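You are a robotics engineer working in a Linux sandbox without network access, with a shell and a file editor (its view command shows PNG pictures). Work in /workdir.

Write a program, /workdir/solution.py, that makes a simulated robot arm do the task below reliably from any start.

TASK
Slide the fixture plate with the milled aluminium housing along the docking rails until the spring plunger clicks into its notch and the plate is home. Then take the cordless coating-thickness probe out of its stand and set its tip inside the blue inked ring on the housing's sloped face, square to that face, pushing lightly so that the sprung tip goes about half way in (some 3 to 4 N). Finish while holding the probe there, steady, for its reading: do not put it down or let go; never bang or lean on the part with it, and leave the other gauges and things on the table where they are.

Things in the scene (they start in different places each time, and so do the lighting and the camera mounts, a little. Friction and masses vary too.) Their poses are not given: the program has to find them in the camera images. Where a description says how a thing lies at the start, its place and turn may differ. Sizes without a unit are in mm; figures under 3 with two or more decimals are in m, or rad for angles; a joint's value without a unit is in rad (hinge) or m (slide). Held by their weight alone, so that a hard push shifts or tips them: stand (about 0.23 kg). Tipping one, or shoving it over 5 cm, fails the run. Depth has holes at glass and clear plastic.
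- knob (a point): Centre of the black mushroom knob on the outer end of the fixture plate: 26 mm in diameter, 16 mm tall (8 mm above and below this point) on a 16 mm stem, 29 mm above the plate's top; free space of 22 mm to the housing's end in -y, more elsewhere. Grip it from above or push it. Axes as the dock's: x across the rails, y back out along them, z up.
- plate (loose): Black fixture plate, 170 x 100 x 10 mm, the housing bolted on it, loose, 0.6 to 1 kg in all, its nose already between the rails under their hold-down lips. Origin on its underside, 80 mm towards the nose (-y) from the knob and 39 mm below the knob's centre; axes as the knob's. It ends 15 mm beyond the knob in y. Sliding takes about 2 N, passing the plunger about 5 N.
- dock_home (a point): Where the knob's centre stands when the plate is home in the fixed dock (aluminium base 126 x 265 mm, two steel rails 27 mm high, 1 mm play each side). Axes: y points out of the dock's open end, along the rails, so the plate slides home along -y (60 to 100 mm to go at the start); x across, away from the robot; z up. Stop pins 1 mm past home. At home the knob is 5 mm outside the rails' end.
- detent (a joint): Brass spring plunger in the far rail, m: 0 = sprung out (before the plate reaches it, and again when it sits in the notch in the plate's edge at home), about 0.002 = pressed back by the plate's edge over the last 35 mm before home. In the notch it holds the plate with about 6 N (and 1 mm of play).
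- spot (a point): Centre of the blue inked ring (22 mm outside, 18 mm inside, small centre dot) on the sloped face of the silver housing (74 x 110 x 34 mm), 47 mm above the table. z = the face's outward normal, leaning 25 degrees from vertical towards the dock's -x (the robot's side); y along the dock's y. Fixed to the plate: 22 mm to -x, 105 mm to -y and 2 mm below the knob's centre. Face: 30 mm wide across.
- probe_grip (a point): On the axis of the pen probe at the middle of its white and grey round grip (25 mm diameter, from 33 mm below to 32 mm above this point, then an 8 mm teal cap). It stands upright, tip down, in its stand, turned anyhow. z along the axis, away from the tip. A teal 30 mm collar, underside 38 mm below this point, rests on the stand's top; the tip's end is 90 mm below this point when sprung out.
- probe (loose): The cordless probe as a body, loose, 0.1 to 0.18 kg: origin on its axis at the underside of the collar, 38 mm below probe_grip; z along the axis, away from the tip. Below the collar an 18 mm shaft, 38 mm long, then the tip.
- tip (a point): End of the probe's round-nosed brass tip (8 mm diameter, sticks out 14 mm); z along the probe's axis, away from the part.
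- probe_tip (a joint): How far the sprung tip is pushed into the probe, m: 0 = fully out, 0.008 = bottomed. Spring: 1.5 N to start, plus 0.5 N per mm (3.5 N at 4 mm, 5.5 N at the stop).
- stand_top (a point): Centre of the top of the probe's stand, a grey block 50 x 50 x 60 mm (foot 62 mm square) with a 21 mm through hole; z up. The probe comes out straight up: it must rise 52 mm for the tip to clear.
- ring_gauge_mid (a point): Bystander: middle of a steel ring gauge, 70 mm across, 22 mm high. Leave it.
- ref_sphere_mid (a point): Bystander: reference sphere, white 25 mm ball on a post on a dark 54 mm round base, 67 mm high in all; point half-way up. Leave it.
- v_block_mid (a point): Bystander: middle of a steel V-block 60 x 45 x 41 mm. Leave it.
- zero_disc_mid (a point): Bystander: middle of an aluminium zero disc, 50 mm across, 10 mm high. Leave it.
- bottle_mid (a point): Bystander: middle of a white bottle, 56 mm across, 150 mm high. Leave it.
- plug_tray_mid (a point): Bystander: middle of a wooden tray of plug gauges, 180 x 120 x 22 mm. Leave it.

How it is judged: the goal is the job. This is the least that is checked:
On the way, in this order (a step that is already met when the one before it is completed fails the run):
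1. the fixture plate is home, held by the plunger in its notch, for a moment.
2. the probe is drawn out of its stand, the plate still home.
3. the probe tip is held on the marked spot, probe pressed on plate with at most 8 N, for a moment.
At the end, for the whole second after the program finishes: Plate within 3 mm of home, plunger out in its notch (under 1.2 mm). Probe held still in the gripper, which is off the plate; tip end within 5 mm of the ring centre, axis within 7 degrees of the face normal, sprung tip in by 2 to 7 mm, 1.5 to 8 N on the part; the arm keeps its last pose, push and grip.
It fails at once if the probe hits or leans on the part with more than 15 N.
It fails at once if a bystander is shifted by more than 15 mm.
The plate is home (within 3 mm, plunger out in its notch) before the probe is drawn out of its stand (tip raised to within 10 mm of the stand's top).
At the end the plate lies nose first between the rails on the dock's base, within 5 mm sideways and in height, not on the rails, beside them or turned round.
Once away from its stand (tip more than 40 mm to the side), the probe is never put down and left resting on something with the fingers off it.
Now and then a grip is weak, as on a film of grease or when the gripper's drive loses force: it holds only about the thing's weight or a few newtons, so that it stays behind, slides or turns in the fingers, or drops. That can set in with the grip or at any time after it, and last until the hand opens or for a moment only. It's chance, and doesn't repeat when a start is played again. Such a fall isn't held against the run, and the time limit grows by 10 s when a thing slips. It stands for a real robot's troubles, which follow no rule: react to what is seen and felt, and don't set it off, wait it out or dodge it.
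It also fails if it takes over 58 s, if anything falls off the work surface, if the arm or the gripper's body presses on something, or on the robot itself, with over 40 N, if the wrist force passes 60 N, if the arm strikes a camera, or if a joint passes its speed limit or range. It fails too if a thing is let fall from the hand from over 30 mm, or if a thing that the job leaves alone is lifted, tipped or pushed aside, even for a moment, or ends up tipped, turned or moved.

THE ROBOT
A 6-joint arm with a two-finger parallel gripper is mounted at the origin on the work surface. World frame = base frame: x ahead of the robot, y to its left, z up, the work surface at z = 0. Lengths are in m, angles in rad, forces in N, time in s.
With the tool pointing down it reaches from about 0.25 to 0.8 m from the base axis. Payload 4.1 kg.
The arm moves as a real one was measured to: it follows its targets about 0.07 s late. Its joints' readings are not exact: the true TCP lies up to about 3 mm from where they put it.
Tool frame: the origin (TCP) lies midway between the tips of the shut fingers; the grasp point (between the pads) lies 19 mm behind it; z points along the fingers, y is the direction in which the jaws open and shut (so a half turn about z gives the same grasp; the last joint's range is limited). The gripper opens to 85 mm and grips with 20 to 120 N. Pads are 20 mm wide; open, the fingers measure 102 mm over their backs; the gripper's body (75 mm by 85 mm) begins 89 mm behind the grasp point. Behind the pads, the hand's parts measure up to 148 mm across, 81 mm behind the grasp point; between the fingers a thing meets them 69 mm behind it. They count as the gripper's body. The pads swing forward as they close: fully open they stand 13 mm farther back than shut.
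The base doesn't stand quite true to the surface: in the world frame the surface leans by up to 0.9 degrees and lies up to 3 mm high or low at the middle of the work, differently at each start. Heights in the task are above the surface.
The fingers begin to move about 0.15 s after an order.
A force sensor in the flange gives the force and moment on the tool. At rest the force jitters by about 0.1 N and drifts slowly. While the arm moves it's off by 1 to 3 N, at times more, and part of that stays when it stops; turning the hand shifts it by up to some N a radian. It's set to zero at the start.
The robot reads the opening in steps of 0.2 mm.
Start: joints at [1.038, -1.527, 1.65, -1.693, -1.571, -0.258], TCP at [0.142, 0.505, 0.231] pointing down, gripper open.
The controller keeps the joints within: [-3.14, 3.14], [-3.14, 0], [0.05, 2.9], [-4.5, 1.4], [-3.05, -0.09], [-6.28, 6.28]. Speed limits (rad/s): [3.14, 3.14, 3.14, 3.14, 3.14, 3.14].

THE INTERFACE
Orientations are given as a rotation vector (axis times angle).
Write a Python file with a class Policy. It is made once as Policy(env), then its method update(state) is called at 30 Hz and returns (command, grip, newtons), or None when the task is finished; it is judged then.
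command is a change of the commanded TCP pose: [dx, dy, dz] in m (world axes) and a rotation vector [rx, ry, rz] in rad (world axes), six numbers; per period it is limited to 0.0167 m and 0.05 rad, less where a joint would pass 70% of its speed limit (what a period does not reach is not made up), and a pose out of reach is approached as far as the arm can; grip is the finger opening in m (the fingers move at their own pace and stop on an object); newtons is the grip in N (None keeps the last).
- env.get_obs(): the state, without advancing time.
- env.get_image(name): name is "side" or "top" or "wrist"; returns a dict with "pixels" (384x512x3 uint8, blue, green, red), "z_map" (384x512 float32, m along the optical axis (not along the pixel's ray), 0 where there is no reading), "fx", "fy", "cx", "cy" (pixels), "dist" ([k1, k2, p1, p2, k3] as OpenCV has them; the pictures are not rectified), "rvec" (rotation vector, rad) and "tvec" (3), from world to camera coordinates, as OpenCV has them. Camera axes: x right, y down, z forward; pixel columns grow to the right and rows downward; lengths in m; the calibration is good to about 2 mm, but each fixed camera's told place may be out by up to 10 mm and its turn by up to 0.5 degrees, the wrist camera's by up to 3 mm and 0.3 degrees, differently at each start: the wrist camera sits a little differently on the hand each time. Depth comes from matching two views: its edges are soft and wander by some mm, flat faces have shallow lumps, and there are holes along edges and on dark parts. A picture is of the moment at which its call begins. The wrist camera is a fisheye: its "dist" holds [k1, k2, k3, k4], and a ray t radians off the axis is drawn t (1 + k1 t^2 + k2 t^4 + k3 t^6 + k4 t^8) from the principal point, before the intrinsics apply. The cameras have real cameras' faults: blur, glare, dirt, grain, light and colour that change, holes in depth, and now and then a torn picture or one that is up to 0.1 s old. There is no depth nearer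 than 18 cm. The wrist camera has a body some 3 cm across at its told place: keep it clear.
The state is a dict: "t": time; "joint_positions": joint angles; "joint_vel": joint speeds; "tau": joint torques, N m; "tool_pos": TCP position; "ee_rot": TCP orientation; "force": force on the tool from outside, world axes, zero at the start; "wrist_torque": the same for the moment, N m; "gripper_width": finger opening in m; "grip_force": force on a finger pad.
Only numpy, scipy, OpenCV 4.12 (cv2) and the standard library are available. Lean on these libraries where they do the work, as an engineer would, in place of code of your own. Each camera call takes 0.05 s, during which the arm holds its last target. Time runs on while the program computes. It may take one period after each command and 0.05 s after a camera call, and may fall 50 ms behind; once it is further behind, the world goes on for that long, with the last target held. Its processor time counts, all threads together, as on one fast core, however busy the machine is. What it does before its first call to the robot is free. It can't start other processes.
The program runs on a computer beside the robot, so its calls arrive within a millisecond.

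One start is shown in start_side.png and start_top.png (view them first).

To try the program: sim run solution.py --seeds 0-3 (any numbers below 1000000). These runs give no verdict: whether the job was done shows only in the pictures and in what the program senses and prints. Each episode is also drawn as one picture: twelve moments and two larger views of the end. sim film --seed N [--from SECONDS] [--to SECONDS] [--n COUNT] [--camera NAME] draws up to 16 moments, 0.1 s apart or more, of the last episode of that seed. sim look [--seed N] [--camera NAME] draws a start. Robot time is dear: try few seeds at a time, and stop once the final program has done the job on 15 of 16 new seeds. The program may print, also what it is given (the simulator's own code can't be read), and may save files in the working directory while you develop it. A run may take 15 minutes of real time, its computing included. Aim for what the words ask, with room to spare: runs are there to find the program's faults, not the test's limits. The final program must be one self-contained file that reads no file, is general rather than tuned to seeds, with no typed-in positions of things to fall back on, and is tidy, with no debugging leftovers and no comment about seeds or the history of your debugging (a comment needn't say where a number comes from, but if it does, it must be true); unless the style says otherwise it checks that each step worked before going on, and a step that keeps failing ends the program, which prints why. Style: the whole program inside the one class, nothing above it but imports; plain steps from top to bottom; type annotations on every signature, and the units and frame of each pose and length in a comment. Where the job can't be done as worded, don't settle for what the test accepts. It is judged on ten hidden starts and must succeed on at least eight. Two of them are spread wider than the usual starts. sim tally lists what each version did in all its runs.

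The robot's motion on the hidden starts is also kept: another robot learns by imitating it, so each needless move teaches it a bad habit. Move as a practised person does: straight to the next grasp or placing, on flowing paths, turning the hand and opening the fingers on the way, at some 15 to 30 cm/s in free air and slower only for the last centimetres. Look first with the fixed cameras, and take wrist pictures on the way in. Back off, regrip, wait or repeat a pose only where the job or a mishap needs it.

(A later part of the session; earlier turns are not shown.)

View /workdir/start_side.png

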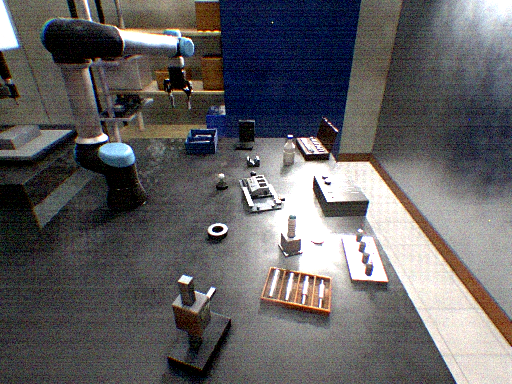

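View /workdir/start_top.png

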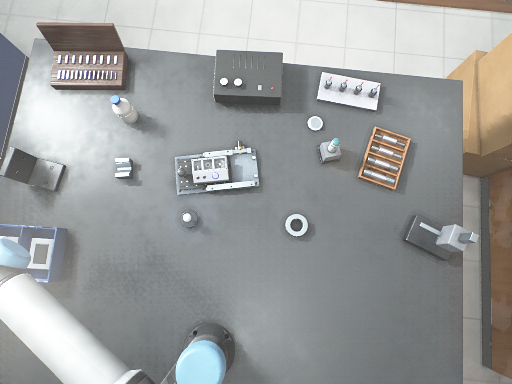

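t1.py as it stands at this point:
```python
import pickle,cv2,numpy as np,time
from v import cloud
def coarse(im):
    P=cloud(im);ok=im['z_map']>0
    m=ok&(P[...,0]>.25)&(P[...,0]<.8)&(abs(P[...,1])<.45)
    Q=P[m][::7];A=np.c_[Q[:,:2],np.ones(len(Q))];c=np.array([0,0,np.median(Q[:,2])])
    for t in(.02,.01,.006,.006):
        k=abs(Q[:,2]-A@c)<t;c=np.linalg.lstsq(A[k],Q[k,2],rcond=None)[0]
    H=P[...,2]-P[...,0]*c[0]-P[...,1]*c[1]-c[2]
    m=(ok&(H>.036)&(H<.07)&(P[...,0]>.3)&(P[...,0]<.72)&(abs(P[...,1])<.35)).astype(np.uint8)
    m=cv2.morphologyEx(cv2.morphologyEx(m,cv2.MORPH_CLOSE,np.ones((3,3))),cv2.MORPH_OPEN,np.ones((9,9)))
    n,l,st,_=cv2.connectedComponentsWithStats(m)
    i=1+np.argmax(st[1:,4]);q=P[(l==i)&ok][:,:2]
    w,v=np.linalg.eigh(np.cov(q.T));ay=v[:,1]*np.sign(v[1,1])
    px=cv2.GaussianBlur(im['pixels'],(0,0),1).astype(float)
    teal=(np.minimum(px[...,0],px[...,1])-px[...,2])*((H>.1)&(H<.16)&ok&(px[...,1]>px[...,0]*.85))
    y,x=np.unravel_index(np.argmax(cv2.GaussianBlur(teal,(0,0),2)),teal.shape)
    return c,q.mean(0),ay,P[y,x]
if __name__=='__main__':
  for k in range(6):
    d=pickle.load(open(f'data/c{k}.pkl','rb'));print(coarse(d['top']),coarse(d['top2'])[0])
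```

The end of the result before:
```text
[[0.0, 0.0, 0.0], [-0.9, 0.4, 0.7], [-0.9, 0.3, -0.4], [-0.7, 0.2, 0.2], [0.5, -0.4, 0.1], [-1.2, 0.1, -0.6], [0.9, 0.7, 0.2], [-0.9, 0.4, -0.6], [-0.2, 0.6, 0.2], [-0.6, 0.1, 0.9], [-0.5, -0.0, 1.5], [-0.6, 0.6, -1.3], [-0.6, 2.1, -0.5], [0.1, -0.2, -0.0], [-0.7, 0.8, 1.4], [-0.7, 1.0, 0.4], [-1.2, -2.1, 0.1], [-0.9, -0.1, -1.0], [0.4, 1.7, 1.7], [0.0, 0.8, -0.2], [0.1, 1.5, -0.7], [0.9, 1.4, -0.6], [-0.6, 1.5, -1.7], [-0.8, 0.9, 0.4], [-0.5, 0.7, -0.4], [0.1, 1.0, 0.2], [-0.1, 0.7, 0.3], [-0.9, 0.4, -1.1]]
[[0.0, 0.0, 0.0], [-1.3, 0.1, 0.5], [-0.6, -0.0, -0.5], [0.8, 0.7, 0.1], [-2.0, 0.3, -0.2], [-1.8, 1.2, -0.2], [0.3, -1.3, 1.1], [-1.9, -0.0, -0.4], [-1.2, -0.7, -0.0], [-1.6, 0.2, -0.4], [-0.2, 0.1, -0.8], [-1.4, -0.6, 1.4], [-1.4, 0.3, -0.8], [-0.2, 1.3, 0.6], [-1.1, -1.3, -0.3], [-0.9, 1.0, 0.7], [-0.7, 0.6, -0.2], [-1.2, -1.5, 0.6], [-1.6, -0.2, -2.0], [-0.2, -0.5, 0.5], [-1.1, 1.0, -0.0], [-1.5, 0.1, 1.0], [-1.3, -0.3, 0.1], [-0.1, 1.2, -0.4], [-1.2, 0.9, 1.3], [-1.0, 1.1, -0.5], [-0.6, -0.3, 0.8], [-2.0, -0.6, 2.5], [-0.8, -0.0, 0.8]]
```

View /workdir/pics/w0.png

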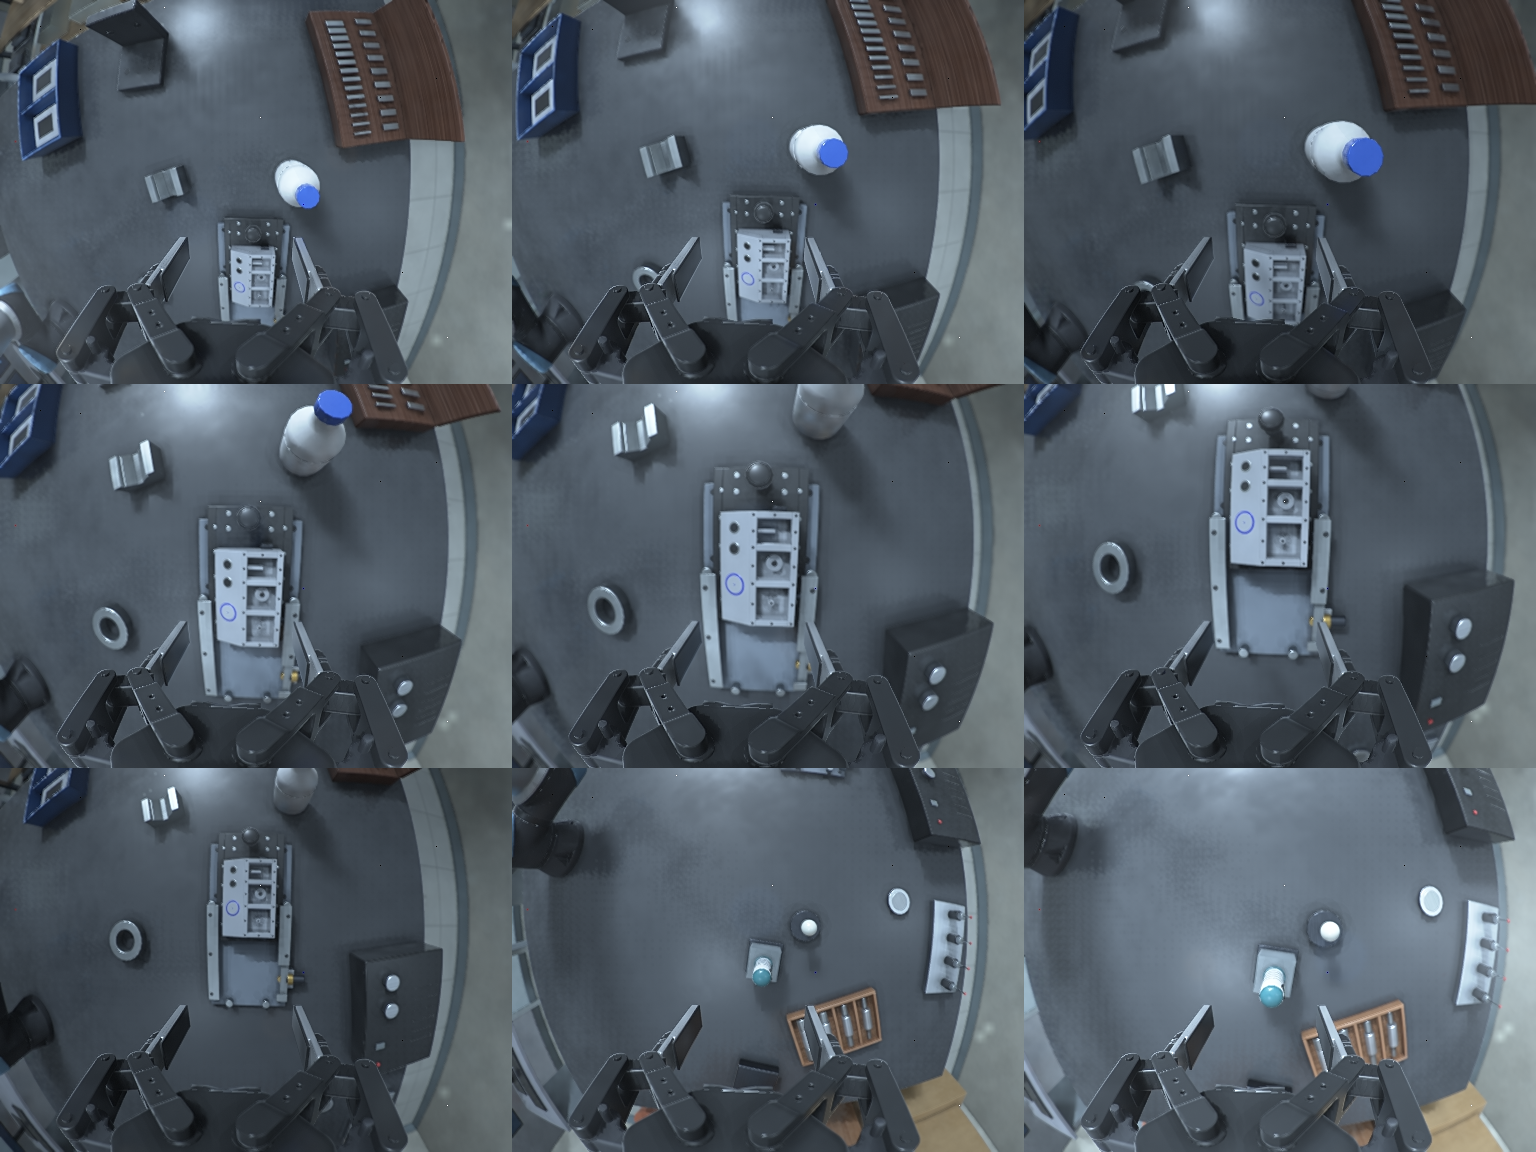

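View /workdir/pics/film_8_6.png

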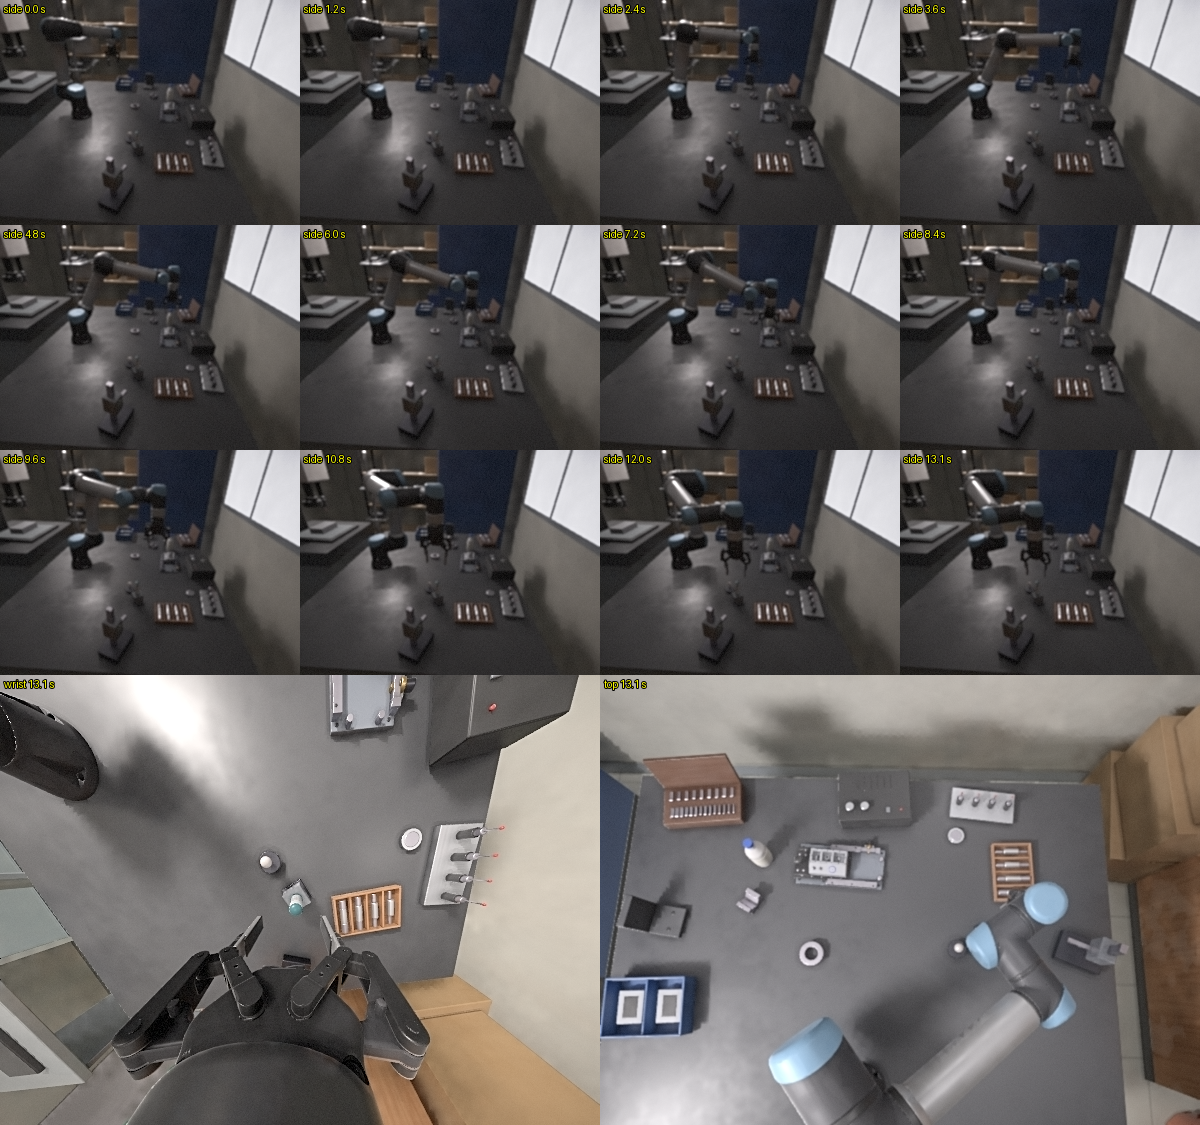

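```bash
cd /workdir; cat > u.py <<'E'
import pickle,cv2,numpy as np,glob
def K(im): return np.array([[im['fx'],0,im['cx']],[0,im['fy'],im['cy']],[0,0,1]])
def proj(im,P):
    s=P.shape[:-1];P=P.reshape(-1,1,3).astype(float)
    if len(im['dist'])==4: uv=cv2.fisheye.projectPoints(P,im['rvec'],im['tvec'],K(im),im['dist'])[0]
    else: uv=cv2.projectPoints(P,im['rvec'],im['tvec'],K(im),im['dist'])[0]
    return uv.reshape(*s,2).astype(np.float32)
def wcloud(im):
    u,v=np.meshgrid(np.arange(512.),np.arange(384.))
    n=cv2.fisheye.undistortPoints(np.dstack([u,v]).reshape(-1,1,2),K(im),im['dist']).reshape(384,512,2)
    z=im['z_map'];P=np.dstack([n*z[...,None],z]);return (P-im['tvec'])@cv2.Rodrigues(im['rvec'])[0]
def plane(P,ok,c0):
    Q=P[ok&(np.linalg.norm(P[...,:2]-c0,axis=-1)<.2)][::3];A=np.c_[Q[:,:2]-c0,np.ones(len(Q))];c=np.array([0,0,np.median(Q[:,2])])
    for t in(.02,.01,.005,.004,.003):
        k=abs(Q[:,2]-A@c)<t;c=np.linalg.lstsq(A[k],Q[k,2],rcond=None)[0]
    return c,np.std((Q[:,2]-A@c)[k])
E
cat > t3.py <<'E'
from u import *
rows=[]
for j,f in enumerate(sorted(glob.glob('data/w*'))):
    d=pickle.load(open(f,'rb'));h=d['h'];ay=d['ay'];ax=np.array([ay[1],-ay[0]])
    for tag,s,im in d['ims']:
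        P=wcloud(im);c,sd=plane(P,im['z_map']>0,h if tag[0]=='d' else d['pr'][:2]);print(tag,c.round(4),round(sd,4))
    im=d['ims'][5][2];P=wcloud(im);c,_=plane(P,im['z_map']>0,h)
    X,Y=np.meshgrid(np.arange(-80,80,1/3)*1e-3,np.arange(120,-200,-1/3)*1e-3)
    xy=h+X[...,None]*ax+Y[...,None]*ay
    for z in(.054,):
        uv=proj(im,np.dstack([xy,(xy-h)@c[:2]+c[2]+z]))
        rows.append(cv2.remap(im['pixels'],uv,None,cv2.INTER_CUBIC))
    H=P[...,2]-(P[...,:2]-h)@c[:2]-c[2]
    hh=cv2.applyColorMap(np.clip(H/.064*255,0,255).astype(np.uint8),cv2.COLORMAP_TURBO);hh[im['z_map']==0]=0
    rows.append(cv2.remap(hh,uv,None,cv2.INTER_NEAREST))
    Hr=cv2.remap(H.astype(np.float32),uv,None,cv2.INTER_NEAREST)
    print((Hr[470,60:420:9]*1e3).round());print((Hr[215,60:420:9]*1e3).round());print((Hr[700,0:480:9]*1e3).round())
cv2.imwrite('pics/a.png',np.hstack(rows))
E
python3 t3.py
```

View /workdir/pics/a.png

```text
d0.15,0.22 [0.014  0.0095 0.0086] 0.0009
d0.1,0.17 [0.014  0.0087 0.0084] 0.0009
d0.1,0.12 [0.0138 0.0088 0.0083] 0.0008
d0,0.12 [0.0139 0.0074 0.0079] 0.0008
d-0.04,0.09 [0.0136 0.007  0.0076] 0.0008
d-0.1,0.09 [0.0133 0.0063 0.0073] 0.0008
d-0.1,0.2 [0.0136 0.0061 0.0076] 0.0009
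p0.24 [0.01   0.0028 0.0006] 0.001
p0.17 [0.0105 0.0023 0.0004] 0.0009
[  2. 271. 271.  27.  27.  27.  27.  25.  20.  40.  42.  43.  45.  46.
  49.  50.  53.  52.  55.  53.  52.  39.  40.  39.  40.  39.  39.  39.
  40.  39. 271.  54.  54.  24.  23.  27.  27.  27.  26.  25.]
[  0.   0.  -0.  -1. 271.  12.  10. 271.  19. 271.  42.  42.  44.  45.
  47.  49.  50.  51.  53.  51.  53.  49.  46.  46.  48.  48.  49.  49.
  45.  46.  49.  52.  53.  50.  20.  21.  11.   9.  11.   2.]
[271. 271. 271. 271. 271. 104. 104. 106. 271.  26.  27.  27.  26.  26.
  10.  10.  11.  11.   9.  11.  10.  10.  10.  10.   9.   9.  10.  10.
   9.  10.   9.  11.  10.   9.  11. 271. 271. 271. 271. 271. 271. 271.
 271. 271. 271. 271. 271.  29. 271.  17.  18.  21.  20.   8.]
d0.15,0.22 [-0.0061 -0.0005  0.0077] 0.0009
d0.1,0.17 [-0.0061 -0.001   0.0073] 0.0009
d0.1,0.12 [-0.0061 -0.0008  0.007 ] 0.0008
d0,0.12 [-0.0061 -0.0014  0.0066] 0.0008
d-0.04,0.09 [-0.0063 -0.0016  0.0063] 0.0008
d-0.1,0.09 [-0.0066 -0.0024  0.006 ] 0.0008
d-0.1,0.2 [-0.0065 -0.0022  0.0067] 0.0009
p0.24 [-0.0098 -0.0059  0.0081] 0.001
p0.17 [-0.0099 -0.006   0.0077] 0.0009
[  0.   1.  -0. 272.  26.  27.  26.  27.  26.  21. 272.  42.  42.  44.
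  45.  47.  49.  50.  52.  53.  53.  53.  39.  39.  40.  40.  41.  40.
  39.  39.  40.  39.  54.  54. 272. 272.  26.  27.  26.  26.]
[  0.   1. 272.  10.  12. 272.  18.  20.  21.  20. 272. 272. 272.  47.
  48.  50.  51.  53.  52.  54.  54.  54.  54.  52.  50.  50.  49.  48.
  47.  48.  53.  54.  27.  20.  16.   9.  10.   3.   1.   0.]
[272. 272. 272. 272. 272. 272. 272. 272. 272.   2.  -0.  -0. 272.  27.
  25.  27.  27.  25.  14.  10.  11.   9.   9.  10.  10.  10.  10.  10.
  10.  10.  10.  10.  10.  10.  10.  10. 272. 272. 272. 272. 272. 272.
 272. 272. 272. 272. 272. 272.  21.   7.   0.  -0.  -0.  -0.]
```

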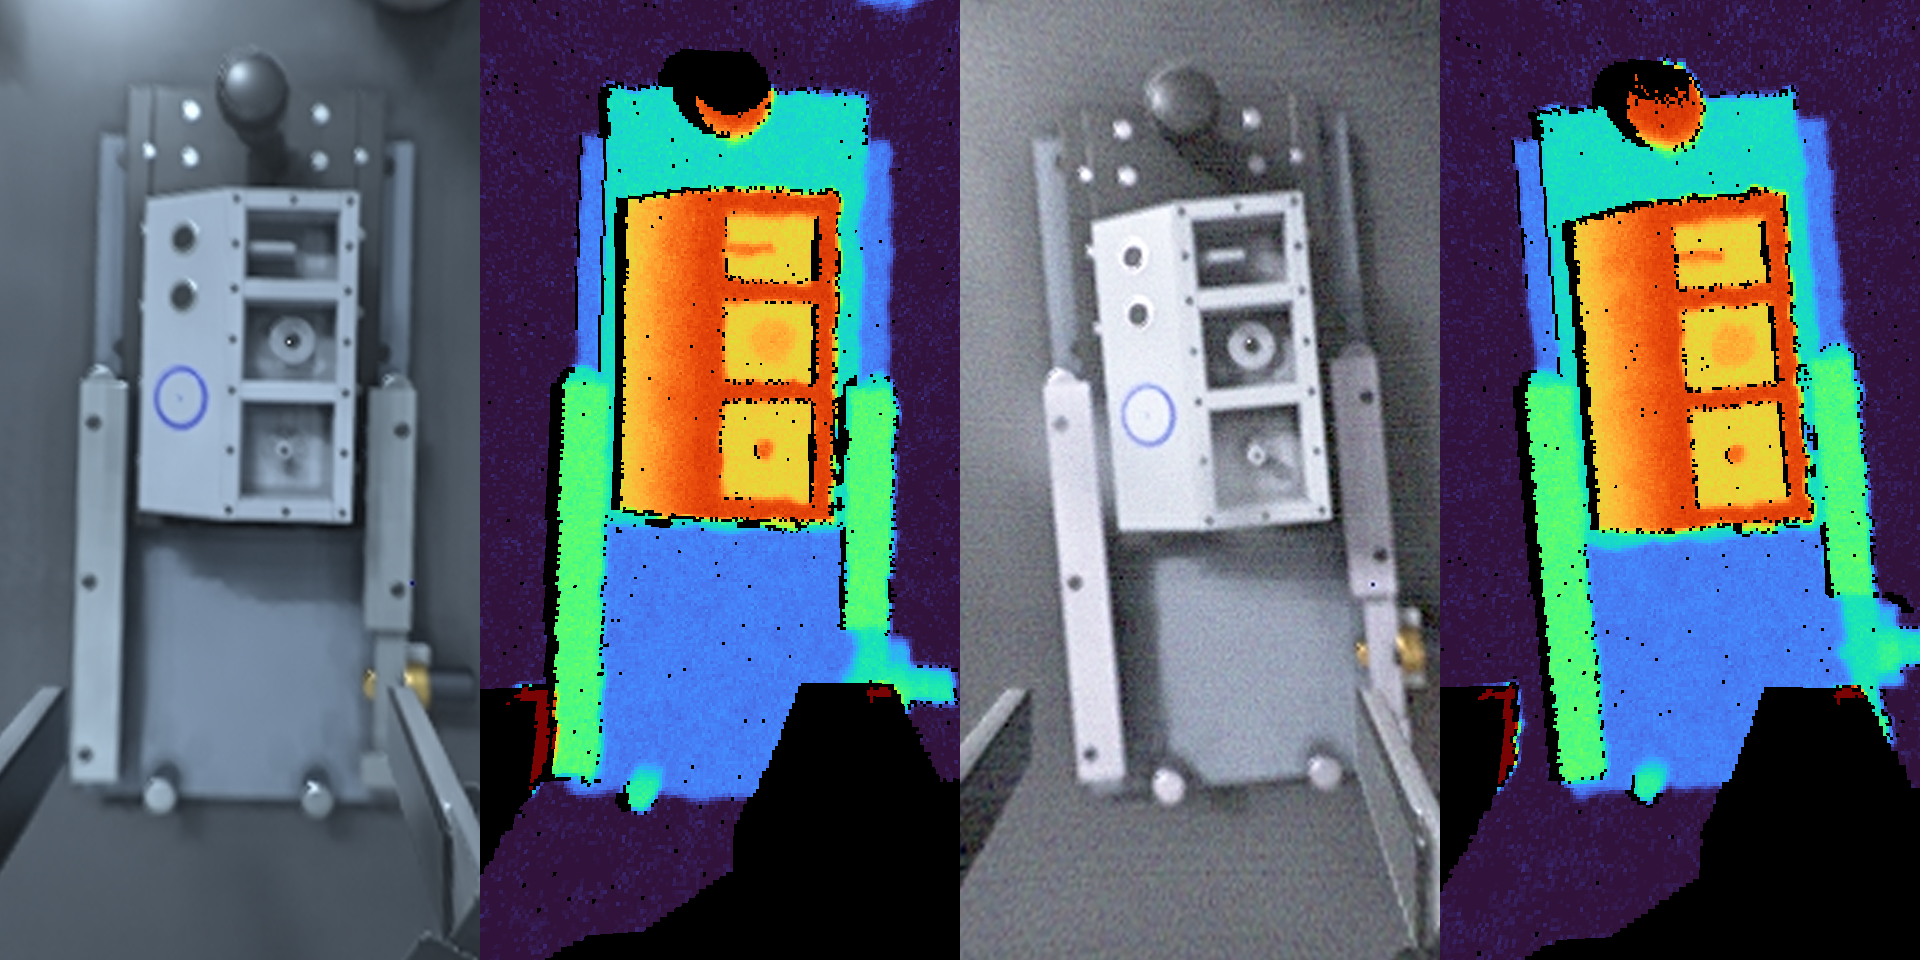

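```bash
cd /workdir; cat > t4.py <<'E'
from u import *
from scipy.interpolate import NearestNDInterpolator
rows=[];pr=[]
for j,f in enumerate(sorted(glob.glob('data/w*'))):
    d=pickle.load(open(f,'rb'));h=d['h'];ay=d['ay']
    im=d['ims'][6][2];P=wcloud(im);ok=im['z_map']>0;c,_=plane(P,ok,h)
    H=P[...,2]-(P[...,:2]-h)@c[:2]-c[2]
    m=ok&(H>.035)&(H<.06)&(np.linalg.norm(P[...,:2]-h,axis=-1)<.075)
    m=cv2.morphologyEx(cv2.morphologyEx(m.astype(np.uint8),cv2.MORPH_CLOSE,np.ones((5,5))),cv2.MORPH_OPEN,np.ones((21,21))).astype(bool)&m
    r=cv2.minAreaRect((P[m][:,:2]*1e3).astype(np.float32));print(r)
    a=np.radians((r[2]+45)%90-45);ax=np.array([np.cos(a),np.sin(a)]);ay=np.array([-ax[1],ax[0]]);o=np.array(r[0])/1e3+ay*.09
    Q=[];HH=[]
    for k in(3,4,5,6):
        im=d['ims'][k][2];P=wcloud(im);ok=im['z_map']>0;c,_=plane(P,ok,h);H=P[...,2]-(P[...,:2]-h)@c[:2]-c[2];ok&=H<.07
        Q.append((P[ok][:,:2]-o)@np.c_[ax,ay]);HH.append(H[ok])
    Q=np.vstack(Q);HH=np.hstack(HH)
    X,Y=np.meshgrid(np.arange(-100,100,1/3)*1e-3,np.arange(50,-280,-1/3)*1e-3)
    G=cv2.medianBlur(np.clip(NearestNDInterpolator(Q,HH)(X,Y)/.06*255,0,255).astype(np.uint8),5)
    g=cv2.applyColorMap(G,cv2.COLORMAP_TURBO)
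    for y in range(50,-280,-10): cv2.putText(g,str(y),(0,(50-y)*3+4),0,.35,(255,255,255));g[(50-y)*3,30::6]=255
    for x in range(-100,100,10): g[::6,(x+100)*3]=255;cv2.putText(g,str(x),((x+100)*3-8,12),0,.3,(255,255,255))
    rows.append(g)
    im=d['ims'][8][2];P=wcloud(im);hh=cv2.applyColorMap(np.clip(P[...,2]/.16*255,0,255).astype(np.uint8),cv2.COLORMAP_TURBO);hh[im['z_map']==0]=0
    pr.append(cv2.resize(np.hstack([im['pixels'][165:255,210:290],hh[165:255,210:290]]),(600,338),interpolation=cv2.INTER_CUBIC))
cv2.imwrite('pics/a.png',np.hstack(rows+[np.vstack(pr+[np.zeros((990-676,600,3),np.uint8)])]))
from t1 import *
for f in sorted(glob.glob('data/*')):
    d=pickle.load(open(f,'rb'));c,h,ay,pr=coarse(d['top']);P=cloud(d['top']);ok=(d['top']['z_map']>0)&(P[...,2]>.1)&(P[...,0]>.55)&(P[...,0]<.8)&(P[...,1]>.15)&(P[...,1]<.45)
    b=np.median(P[ok],0);kn=h+ay*.085;print(f,kn.round(3),b.round(3),((b[:2]-kn)@np.array([[ay[1],ay[0]],[-ay[0],ay[1]]])).round(3),pr.round(3))
E
python3 t4.py
```

View /workdir/pics/a.png

```text
((622.1073608398438, 185.75189208984375), (111.85308074951172, 74.61552429199219), 83.8015365600586)
((656.858154296875, 116.07852935791016), (114.44477844238281, 75.44527435302734), 86.34785461425781)
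data/c0.pkl [0.511 0.174] [0.732 0.309 0.117] [0.203 0.161] [ 0.657 -0.243  0.141]
data/c1.pkl [0.53  0.099] [0.709 0.324 0.119] [0.214 0.191] [ 0.479 -0.314  0.141]
data/c2.pkl [0.467 0.254] [0.696 0.378 0.119] [0.258 0.041] [ 0.493 -0.321  0.128]
data/c3.pkl [0.56  0.207] [0.696 0.301 0.126] [0.11  0.124] [0.357 0.255 0.146]
data/c4.pkl [0.628 0.185] [0.711 0.343 0.116] [0.045 0.173] [ 0.496 -0.346  0.128]
data/c5.pkl [0.513 0.253] [0.667 0.326 0.122] [0.152 0.078] [ 0.493 -0.247  0.138]
data/w6192.pkl [0.628 0.267] [0.697 0.342 0.117] [0.061 0.081] [ 0.459 -0.348  0.124]
data/w6539.pkl [0.666 0.201] [0.662 0.317 0.118] [-0.02   0.114] [ 0.455 -0.373  0.137]
```

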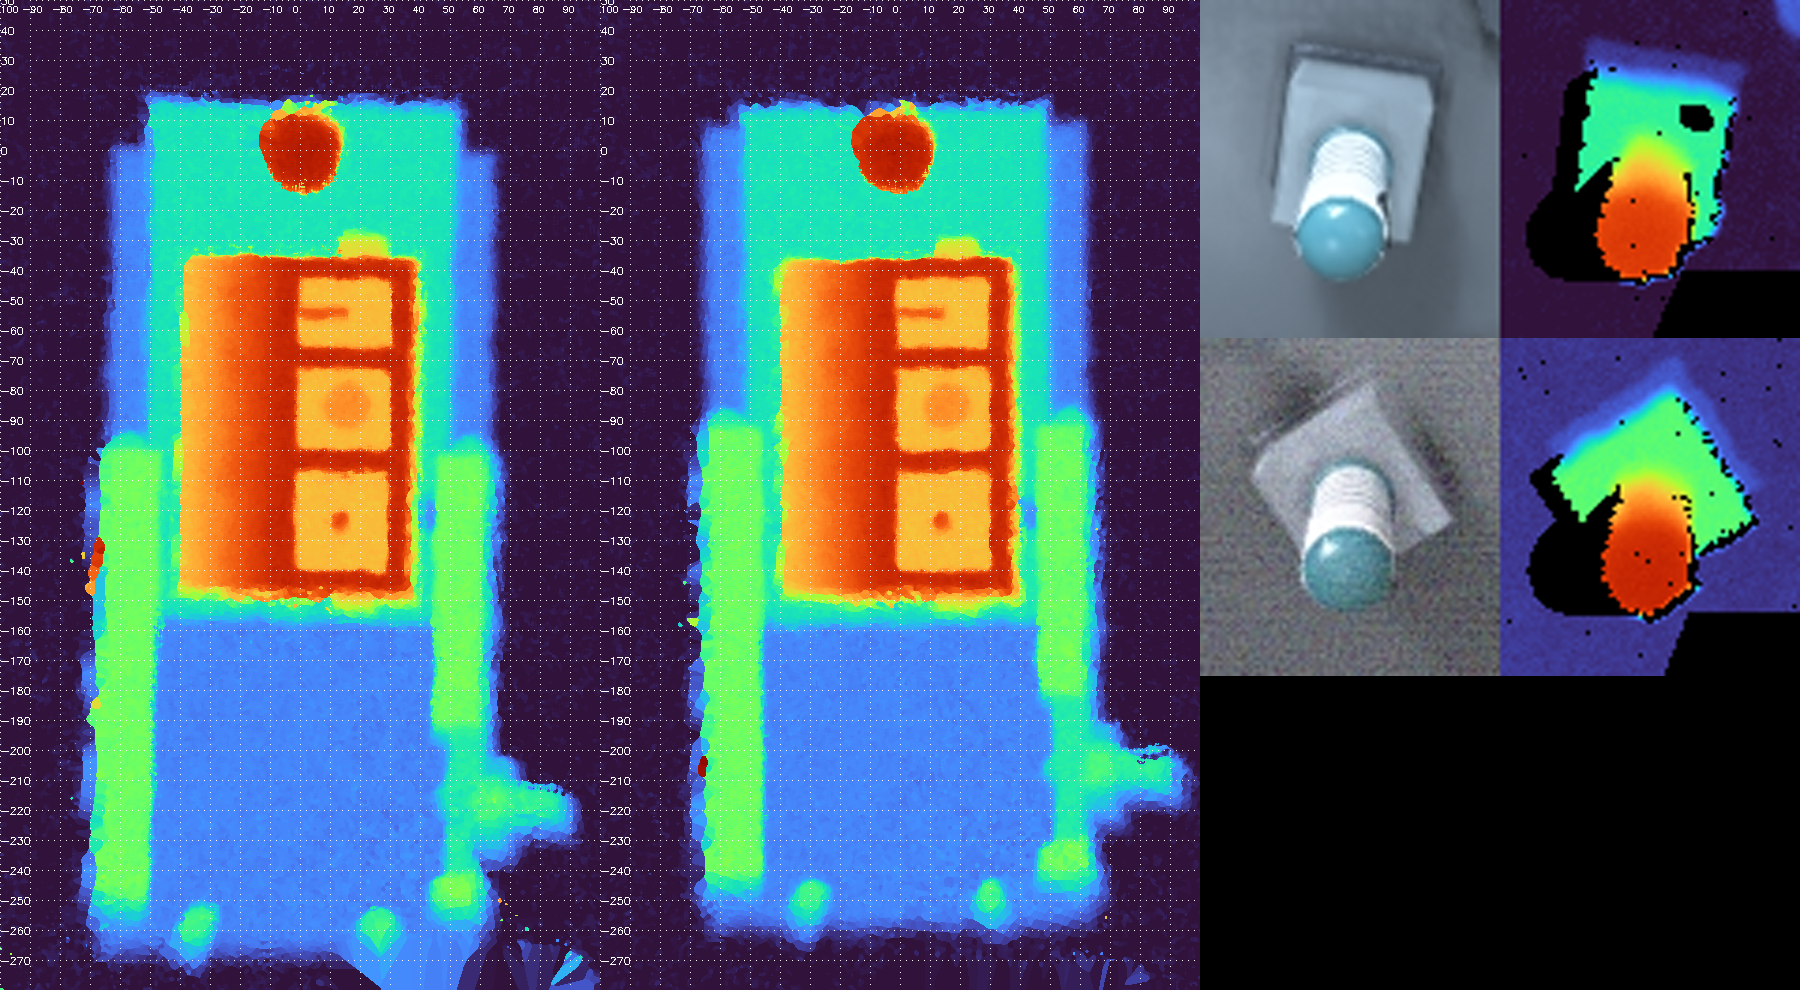

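```bash
cd /workdir; cat > solution.py <<'E'
from collections.abc import Generator
from typing import Any

import cv2
import numpy as np
from scipy.ndimage import gaussian_filter, map_coordinates
from scipy.optimize import least_squares
from scipy.spatial.transform import Rotation


class Policy:
    Steps = Generator[tuple, None, Any]
    DT = 1 / 30
    UP = np.array([0.0, 0.0, 1.0])
    SPOT = np.array([-0.022, -0.105, 0.047])
    SLOPE = np.radians(25)
    GRID = 0.001
    CORNER = np.array([-0.12, -0.22])

    def __init__(self, env: Any) -> None:
        self.env = env
        self.velocity = np.zeros(3)
        self.spin = np.zeros(3)
        self.opening = 0.0
        self.squeeze = 40.0
        self.rays = {}
        self.reliefs = {blur: self.draw_reliefs(blur) for blur in (0.0015, 0.004)}
        self.steps = self.job()

    def update(self, state: dict) -> tuple | None:
        self.state = state
        try:
            return next(self.steps, None)
        except RuntimeError as error:
            print(f"Stopped at {state['t']:.1f} s: {error}")
            return None

    def job(self) -> Steps:
        self.pos = np.array(self.state["tool_pos"])
        self.rot = Rotation.from_rotvec(self.state["ee_rot"])
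        self.survey()
        yield from self.push_home()
        yield from self.take()
        yield from self.press()

    def survey(self):
        shots = [self.env.get_image("top") for _ in range(3)]
        top = dict(shots[0])
        top["pixels"] = np.sort([s["pixels"] for s in shots], axis=0)[1]
        depths = np.array([s["z_map"] for s in shots])
        top["z_map"] = depths.sum(0) / np.maximum((depths > 0).sum(0), 1)
        points = self.cloud(top)
        reach = np.hypot(points[..., 0], points[..., 1])
        work = (reach > 0.25) & (reach < 0.85) & (points[..., 0] > 0.2)
        self.table = self.fit_table(points[work][::9])
        height = self.height(points)
        self.obstacles = np.c_[points[..., :2].reshape(-1, 2), height.ravel()][(work & (height > 0.02) & (height < 0.2)).ravel()]
        self.dock = self.find_dock(points[work], height[work])
        tall = (work & (height > 0.09) & (height < 0.17)).astype(np.float32)
        score = cv2.GaussianBlur(self.tealness(top["pixels"]) * tall, (0, 0), 2.5)
        v, u = np.unravel_index(np.argmax(score), score.shape)
        self.stand = self.on_level(top, np.array([u, v], float), 0.132)
        self.cloud(self.env.get_image("wrist"))
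        self.note("survey", dock=self.dock, stand=self.stand, score=score.max(), table=self.table)

    def note(self, tag, **kw):
        pass

    def push_home(self):
        lean = Rotation.from_euler("x", np.radians(180 + 18))
        start = self.on_dock([0, self.dock[3] + 0.034, 0.040])
        hover = np.r_[start[:2], self.clear_height(self.pos, start, 0.15)]
        yield from self.glide(hover, self.dock_turn() * lean, 0.3, blend=0.03)
        yield from self.look_at_dock()
        rot = self.dock_turn() * lean
        start = self.on_dock([0, self.dock[3] + 0.034, 0.040])
        yield from self.glide(start + 0.03 * self.UP, rot, 0.25, blend=0.02)
        yield from self.glide(start, rot, 0.12, blend=0.003)
        out = self.dock_turn().apply([0, 1, 0])
        zero = self.state["force"].copy()
        self.note("push")
        while True:
            left = (self.pos - self.on_dock([0, 0.026, 0.040])) @ out
            force = (self.state["force"] - zero) @ out
            self.note("f", left=left, force=force)
            if force > 14 or left < -0.012:
                break
            speed = np.clip(3 * (left - 0.002), 0.01, 0.08)
            line = self.on_dock([0, 0.026 + left, 0.040])
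            yield self.drive(-speed * out + 5 * (line - self.pos), np.zeros(3))
        self.velocity[:] = 0
        yield from self.glide(self.pos + 0.008 * out + 0.04 * self.UP, rot, 0.15, blend=0.02)
        self.opening = 0.055
        yield from self.glide(self.on_dock([0, 0.02, 0.13]), rot, 0.2, blend=0.03)
        yield from self.look_at_dock()

    def take(self):
        rot = self.dock_turn() * Rotation.from_euler("x", np.pi)
        hover = self.stand + 0.04 * self.UP
        way = hover - self.pos
        yield from self.glide(np.r_[self.pos[:2] + 0.3 * way[:2], hover[2]], rot, 0.3, blend=0.05)
        yield from self.glide(hover, rot, 0.3, blend=0.01)
        shot = self.shoot()
        points = self.cloud(shot)
        near = np.linalg.norm(points[..., :2] - self.stand[:2], axis=-1)
        self.table = self.fit_table(points[near < 0.2][::9])
        cap = (near < 0.04) & (self.height(points) > 0.125) & (self.height(points) < 0.145)
        xy = points[cap][:, :2].mean(0)
        grasp = np.r_[xy, self.table @ np.r_[xy, 1] + 0.072]
        self.note("probe", grasp=grasp, stand=self.stand)
        yield from self.glide(grasp + 0.07 * self.UP, rot, 0.2, blend=0.02)
        yield from self.glide(grasp, rot, 0.15)
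        yield from self.hold(0.15)
        self.shoot()
        self.opening = 0.0
        yield from self.hold(0.8)
        self.shoot()
        yield from self.glide(grasp + 0.04 * self.UP, rot, 0.15, blend=0.01)
        self.shoot()
        yield from self.glide(grasp + 0.09 * self.UP, rot, 0.15, blend=0.02)
        self.shoot()

    def press(self):
        rot = self.dock_turn() * Rotation.from_euler("y", -self.SLOPE) * Rotation.from_euler("x", np.pi)
        normal = -rot.apply(self.UP)
        spot = self.dock_spot
        yield from self.glide(spot + normal * (0.064 + 0.05), rot, 0.3)
        yield from self.hold(0.2)
        self.shoot()
        yield from self.glide(spot + normal * (0.064 + 0.025), rot, 0.3)
        yield from self.hold(0.2)
        self.shoot()
        yield from self.glide(spot + normal * (0.064 + 0.010), rot, 0.3)
        yield from self.hold(0.2)
        zero = self.state["force"].copy()
        for _ in range(100):
            force = (self.state["force"] - zero) @ normal
            self.note("p", gap=(self.pos - spot) @ normal - 0.064, force=force)
            if force > 4:
                break
            yield self.drive(-0.008 * normal, np.zeros(3))
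        for _ in range(15):
            self.note("p", gap=(self.pos - spot) @ normal - 0.064, force=(self.state["force"] - zero) @ normal)
            yield self.drive(np.zeros(3), np.zeros(3))
        self.shoot()

    def shoot(self):
        return self.env.get_image("wrist")

    def look_at_dock(self):
        points = self.cloud(self.shoot())[::2, ::2].reshape(-1, 3)
        points = points[np.linalg.norm(points[:, :2] - self.on_dock([0, -0.03, 0])[:2], axis=1) < 0.22]
        self.table = self.fit_table(points[::3])
        yield self.drive(self.velocity, self.spin)
        dock = self.dock.copy()
        if hasattr(self, "dock_spot"):
            dock[3] = 0
        dock, _ = self.fit_dock(points, dock, 0.004, 1200)
        yield self.drive(self.velocity, self.spin)
        self.dock, share = self.fit_dock(points, dock, 0.0015, 3000)
        self.dock_spot = self.on_dock(self.SPOT + [0, self.dock[3], 0])
        self.note("dock", dock=self.dock, share=share, table=self.table)

    # motion
    def drive(self, velocity, spin):
        for now, wanted, limit in ((self.velocity, velocity, 1.2), (self.spin, spin, 6.0)):
            change = wanted - now
            now += change * min(1.0, limit * self.DT / (np.linalg.norm(change) + 1e-12))
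        self.pos = self.pos + self.velocity * self.DT
        self.rot = Rotation.from_rotvec(self.spin * self.DT) * self.rot
        return np.r_[self.velocity, self.spin] * self.DT, self.opening, self.squeeze

    def glide(self, goal, rot, speed, blend=0.0):
        while True:
            gap, turn = goal - self.pos, (rot * self.rot.inv()).as_rotvec()
            distance, angle = np.linalg.norm(gap), np.linalg.norm(turn)
            if distance < max(blend, 0.0002) and (blend > 0 or angle < 0.002):
                return
            pace = min(speed, np.sqrt(1.4 * distance + 0.0025) - 0.05) + 1e-9
            rate = min(1.2, np.sqrt(7.0 * angle + 0.0625) - 0.25) + 1e-9
            time_left = max(distance / pace, angle / rate)
            yield self.drive(gap / time_left, turn / time_left)

    def hold(self, seconds):
        for _ in range(round(seconds / self.DT)):
            yield self.drive(np.zeros(3), np.zeros(3))

    def clear_height(self, a, b, least):
        way = (b - a)[:2]
        offsets = self.obstacles[:, :2] - a[:2]
        along = np.clip(offsets @ way / (way @ way + 1e-9), 0, 1)
        near = np.linalg.norm(offsets - along[:, None] * way, axis=1) < 0.08
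        return max(least, self.obstacles[near, 2].max(initial=0.0) + 0.035)

    # geometry
    def dock_turn(self):
        return Rotation.from_euler("z", self.dock[2])

    def on_dock(self, point):
        world = self.dock_turn().apply(point) + np.r_[self.dock[:2], 0]
        return world + self.UP * (self.table @ np.r_[world[:2], 1])

    def height(self, points):
        return points[..., 2] - points[..., :2] @ self.table[:2] - self.table[2]

    def unproject(self, shot, pixels):
        matrix = np.array([[shot["fx"], 0, shot["cx"]], [0, shot["fy"], shot["cy"]], [0, 0, 1]])
        undistort = cv2.fisheye.undistortPoints if len(shot["dist"]) == 4 else cv2.undistortPoints
        flat = undistort(pixels.reshape(-1, 1, 2), matrix, shot["dist"]).reshape(pixels.shape)
        return np.concatenate([flat, np.ones_like(flat[..., :1])], axis=-1)

    def cloud(self, shot):
        if shot["fx"] not in self.rays:
            rows, columns = np.indices(shot["z_map"].shape, dtype=np.float32)
            self.rays[shot["fx"]] = self.unproject(shot, np.dstack([columns, rows]))
        depth = np.where(shot["z_map"] > 0, shot["z_map"], np.nan).astype(np.float32)
        turn = cv2.Rodrigues(shot["rvec"])[0]
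        return cv2.transform(self.rays[shot["fx"]] * depth[..., None], np.c_[turn.T, -turn.T @ shot["tvec"]])

    def on_level(self, shot, pixel, height):
        turn = cv2.Rodrigues(shot["rvec"])[0]
        eye, ray = -turn.T @ shot["tvec"], turn.T @ self.unproject(shot, pixel)
        return eye + ray * (height - self.height(eye)) / (self.height(eye + ray) - self.height(eye))

    def fit_table(self, points):
        points = points[np.abs(points[:, 2]) < 0.04]
        basis = np.c_[points[:, :2], np.ones(len(points))]
        plane = np.array([0, 0, np.percentile(points[:, 2], 35)])
        for band in (0.015, 0.008, 0.005, 0.004, 0.004):
            flat = np.abs(points[:, 2] - basis @ plane) < band
            plane = np.linalg.lstsq(basis[flat], points[flat, 2], rcond=None)[0]
        return plane

    def tealness(self, pixels):
        colour = cv2.GaussianBlur(pixels.astype(np.float32), (0, 0), 0.8)
        grey = np.median(colour[::8, ::8].reshape(-1, 3), axis=0)
        blue, green, red = cv2.split(colour * (grey.mean() / grey))
        return np.clip((np.minimum(blue, green) - red - np.maximum(blue - green, 0)) / (green + 20), 0, None)

    def draw_reliefs(self, blur):
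        x, y = np.mgrid[-120:120, -220:160] + 0.5
        def box(x0, x1, y0, y1):
            return (x > x0) & (x < x1) & (y > y0) & (y < y1)
        dock = 10.0 * box(-63, 63, -168, 97)
        dock[np.hypot(np.abs(x) - 57, y + 5) < 6] = 22
        dock[box(-63, -46, -155, -5) | box(46, 63, -155, -5)] = 27
        dock[box(46, 51, -143, -95)] = 10
        dock[box(51, 63, -143, -95) | box(63, 90, -126, -114)] = 21
        dock[np.hypot(np.abs(x) - 30, y + 161) < 5] = 23
        plate = 20.0 * box(-50, 50, -155, 15)
        plate = np.where(box(-37, 37, -145, -35), np.minimum(54, 47 + (x + 22) * np.tan(self.SLOPE)), plate)
        plate[box(0, 31, -65, -41) | box(0, 31, -99, -71) | box(0, 31, -139, -105)] = 41
        plate[np.hypot(x, y) < 13] = 55
        return tuple(gaussian_filter(r * 0.001, blur / self.GRID) for r in (dock, plate))

    def dock_relief(self, xy, dock, blur):
        cos, sin = np.cos(dock[2]), np.sin(dock[2])
        local = (xy - dock[:2]) @ np.array([[cos, -sin], [sin, cos]])
        cells = ((local - self.CORNER) / self.GRID - 0.5).T
        fixed, plate = self.reliefs[blur]
        return np.maximum(map_coordinates(fixed, cells, order=1),
                          map_coordinates(plate, cells - [[0], [dock[3] / self.GRID]], order=1))

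    def fit_dock(self, points, guess, blur, count):
        local = Rotation.from_euler("z", -guess[2]).apply(points - np.r_[guess[:2], 0])
        points = points[(np.abs(local[:, 0]) < 0.08) & (np.abs(local[:, 1] + 0.025) < 0.16) & (self.height(points) < 0.07)]
        points = points[np.random.default_rng(0).permutation(len(points))[:count]]
        xy, height = points[:, :2].astype(float), self.height(points)
        fit = least_squares(lambda d: self.dock_relief(xy, d, blur) - height, guess, loss="soft_l1",
                            f_scale=0.002, x_scale=[1, 1, 10, 1], ftol=1e-3, max_nfev=12)
        return fit.x, float(np.mean(np.abs(fit.fun) < 0.005))

    def find_dock(self, points, height):
        cell, corner = 0.005, np.array([0.1, -0.6])
        cells = ((points[:, :2] - corner) / cell).astype(int)
        inside = ((cells >= 0) & (cells < [170, 240])).all(1)
        index = cells[inside] @ [240, 1]
        total = np.bincount(index, np.clip(height[inside], 0, 0.08), 170 * 240).reshape(170, 240)
        count = np.bincount(index, minlength=170 * 240).reshape(170, 240).astype(float)
        relief = (gaussian_filter(total, 0.7) / (gaussian_filter(count, 0.7) + 0.01)).astype(np.float32)
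        window = np.mgrid[-34:35, -34:35].reshape(2, -1).T * cell
        best = (-1.0, None)
        for yaw in np.radians(np.arange(-60, 61, 6)):
            origin = Rotation.from_euler("z", yaw).apply([0, 0.03, 0])[:2]
            template = self.dock_relief(window, np.r_[origin, yaw, 0.08], 0.004).reshape(69, 69)
            match = cv2.matchTemplate(relief, template.astype(np.float32), cv2.TM_CCOEFF_NORMED)
            _, score, _, (column, row) = cv2.minMaxLoc(match)
            if score > best[0]:
                best = (score, np.r_[corner + (np.array([row, column]) + 34.5) * cell + origin, yaw, 0.08])
        dock, share = self.fit_dock(points, best[1], 0.004, 4000)
        self.note("find", score=best[0], guess=best[1], share=share)
        return dock
E
cat > harness.py <<'E'

import pickle, time, os
_Base = Policy
class _Env:
    def __init__(s, env, rec): s.env=env; s.rec=rec
    def get_obs(s): return s.env.get_obs()
    def get_image(s, n):
        o=s.env.get_obs(); im=s.env.get_image(n); s.rec['ims'].append((n,o,im)); return im
class Policy(_Base):
    def __init__(self, env):
        self.rec=dict(ims=[],log=[],notes=[])
        super().__init__(_Env(env,self.rec))
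    def note(self, tag, **kw):
        self.rec['notes'].append((self.state['t'],tag,len(self.rec['ims']),{k:np.copy(v) for k,v in kw.items()}))
        if len(tag)>1: print(f"{self.state['t']:.2f} {tag}",*[f"{k}={np.round(v,4)}" for k,v in kw.items()])
    def update(self, s):
        t=time.process_time()
        try: r=super().update(s)
        except Exception:
            import traceback; traceback.print_exc(); print(traceback.format_exc()); r=None
        self.rec['log'].append(dict(s,cmd=np.copy(self.pos),cpu=time.process_time()-t))
        if r is None:
            name='data/r%03d.pkl'%(int(np.abs(self.rec['ims'][0][2]['tvec']).sum()*1e5)%1000)
            print(name,'slow',[(round(l['t'],1),round(l['cpu'],2)) for l in self.rec['log'] if l['cpu']>.06])
            pickle.dump(self.rec,open(name,'wb'))
        return r
E
cat > off.py <<'E'
import pickle,glob,time,numpy as np,solution
class E:
    def __init__(s,d): s.d=d;s.i=0
    def get_image(s,n):
        s.i+=1
        if n=='top' and s.i==2 and 'top2' in s.d: return s.d['top2']
        return s.d[n] if n in s.d else s.d['ims'][0][2]
for f in sorted(glob.glob('data/[cw]*')):
    d=pickle.load(open(f,'rb'));p=solution.Policy(E(d));p.note=lambda t,**k:print(t,{a:np.round(b,4).tolist() for a,b in k.items()})
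    t=time.process_time();p.survey();print(f,time.process_time()-t)
    if 'ims' in d:
        d0=p.dock.copy();p.pos=np.zeros(3);p.rot=solution.Rotation.identity()
        for tag,s,im in d['ims'][:7]:
            p.dock=d0.copy();p.shoot=lambda:im;p.__dict__.pop('dock_spot',0);t=time.process_time();list(p.look_at_dock());print('   ',round(time.process_time()-t,3))
E
OMP_NUM_THREADS=1 OPENBLAS_NUM_THREADS=1 python3 off.py
```

```text
find {'score': 0.9489, 'guess': [0.5037, 0.1018, -0.2094, 0.08], 'share': 0.75}
survey {'dock': [0.501, 0.091, -0.2129, 0.0924], 'stand': [0.6597, -0.2474, 0.1336], 'score': 0.11969999969005585, 'table': [0.0077, 0.0112, -0.0007]}
data/c0.pkl 0.08454584300000001
find {'score': 0.9707, 'guess': [0.5525, 0.0275, 0.0, 0.08], 'share': 0.757}
survey {'dock': [0.5479, 0.0281, 0.0471, 0.0774], 'stand': [0.4821, -0.3141, 0.1388], 'score': 0.15919999778270721, 'table': [0.014, -0.0009, -0.0003]}
data/c1.pkl 0.07308732800000001
find {'score': 0.9596, 'guess': [0.4963, 0.1868, 0.2094, 0.08], 'share': 0.7912}
survey {'dock': [0.493, 0.1885, 0.2251, 0.0746], 'stand': [0.4926, -0.3236, 0.1298], 'score': 0.14069999754428864, 'table': [-0.0162, 0.0064, 0.0078]}
data/c2.pkl 0.06775334599999999
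find {'score': 0.9051, 'guess': [0.5468, 0.131, -0.3142, 0.08], 'share': 0.7835}
survey {'dock': [0.5372, 0.1205, -0.2738, 0.0959], 'stand': [0.3571, 0.2537, 0.1498], 'score': 0.16169999539852142, 'table': [-0.0012, 0.0105, 0.0155]}
data/c3.pkl 0.07205510799999992
find {'score': 0.9505, 'guess': [0.6087, 0.1118, -0.2094, 0.08], 'share': 0.7402}
survey {'dock': [0.6115, 0.1142, -0.221, 0.0782], 'stand': [0.497, -0.3464, 0.1248], 'score': 0.148499995470047, 'table': [-0.0124, -0.0021, -0.0017]}
data/c4.pkl 0.07025394600000001
find {'score': 0.8829, 'guess': [0.5106, 0.1773, -0.1047, 0.08], 'share': 0.7897}
survey {'dock': [0.5112, 0.1874, -0.1024, 0.0742], 'stand': [0.4944, -0.2479, 0.1291], 'score': 0.15029999613761902, 'table': [-0.0013, 0.0133, 0.001]}
data/c5.pkl 0.07222097799999994
find {'score': 0.8353, 'guess': [0.6156, 0.1873, -0.1047, 0.08], 'share': 0.6832}
survey {'dock': [0.6197, 0.178, -0.1423, 0.0975], 'stand': [0.4587, -0.3499, 0.129], 'score': 0.11789999902248383, 'table': [0.0135, 0.0115, -0.0051]}
data/w6192.pkl 0.05805403200000003
dock {'dock': [0.6224, 0.1798, -0.1319, 0.0953], 'share': 0.9015, 'table': [0.014, 0.0096, -0.0018]}
    0.009
dock {'dock': [0.6219, 0.18, -0.1316, 0.0952], 'share': 0.904, 'table': [0.0139, 0.0086, -0.0017]}
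    0.008
dock {'dock': [0.6213, 0.1809, -0.1362, 0.0947], 'share': 0.8938, 'table': [0.0139, 0.0084, -0.0018]}
    0.01
dock {'dock': [0.6214, 0.181, -0.1278, 0.0943], 'share': 0.9367, 'table': [0.0138, 0.0074, -0.002]}
    0.011
dock {'dock': [0.6208, 0.1811, -0.129, 0.0943], 'share': 0.9407, 'table': [0.0138, 0.007, -0.0022]}
    0.012
dock {'dock': [0.6203, 0.1807, -0.1239, 0.0941], 'share': 0.93, 'table': [0.0133, 0.006, -0.002]}
    0.013
dock {'dock': [0.6208, 0.1792, -0.1244, 0.095], 'share': 0.9263, 'table': [0.0136, 0.0063, -0.002]}
    0.012
find {'score': 0.625, 'guess': [0.6298, 0.1126, -0.8378, 0.08], 'share': 0.554}
survey {'dock': [0.6682, 0.1543, -0.3392, 0.0443], 'stand': [0.4544, -0.3727, 0.1378], 'score': 0.12439999729394913, 'table': [-0.007, -0.0042, 0.0074]}
data/w6539.pkl 0.06768227599999987
dock {'dock': [0.657, 0.1201, -0.0632, 0.0848], 'share': 0.8975, 'table': [-0.0062, -0.0007, 0.012]}
    0.01
dock {'dock': [0.657, 0.1196, -0.0573, 0.0857], 'share': 0.9086, 'table': [-0.0059, -0.0009, 0.0113]}
    0.012
dock {'dock': [0.6573, 0.1201, -0.0558, 0.0855], 'share': 0.8848, 'table': [-0.006, -0.0008, 0.011]}
    0.012
dock {'dock': [0.6569, 0.1201, -0.055, 0.0848], 'share': 0.9483, 'table': [-0.0062, -0.0013, 0.0108]}
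    0.014
dock {'dock': [0.6565, 0.1199, -0.0563, 0.0853], 'share': 0.953, 'table': [-0.0063, -0.0016, 0.0106]}
    0.015
dock {'dock': [0.6561, 0.1195, -0.0575, 0.0851], 'share': 0.9357, 'table': [-0.0067, -0.0024, 0.0106]}
    0.021
dock {'dock': [0.6562, 0.1181, -0.0534, 0.086], 'share': 0.9423, 'table': [-0.0065, -0.0024, 0.0112]}
    0.014
```

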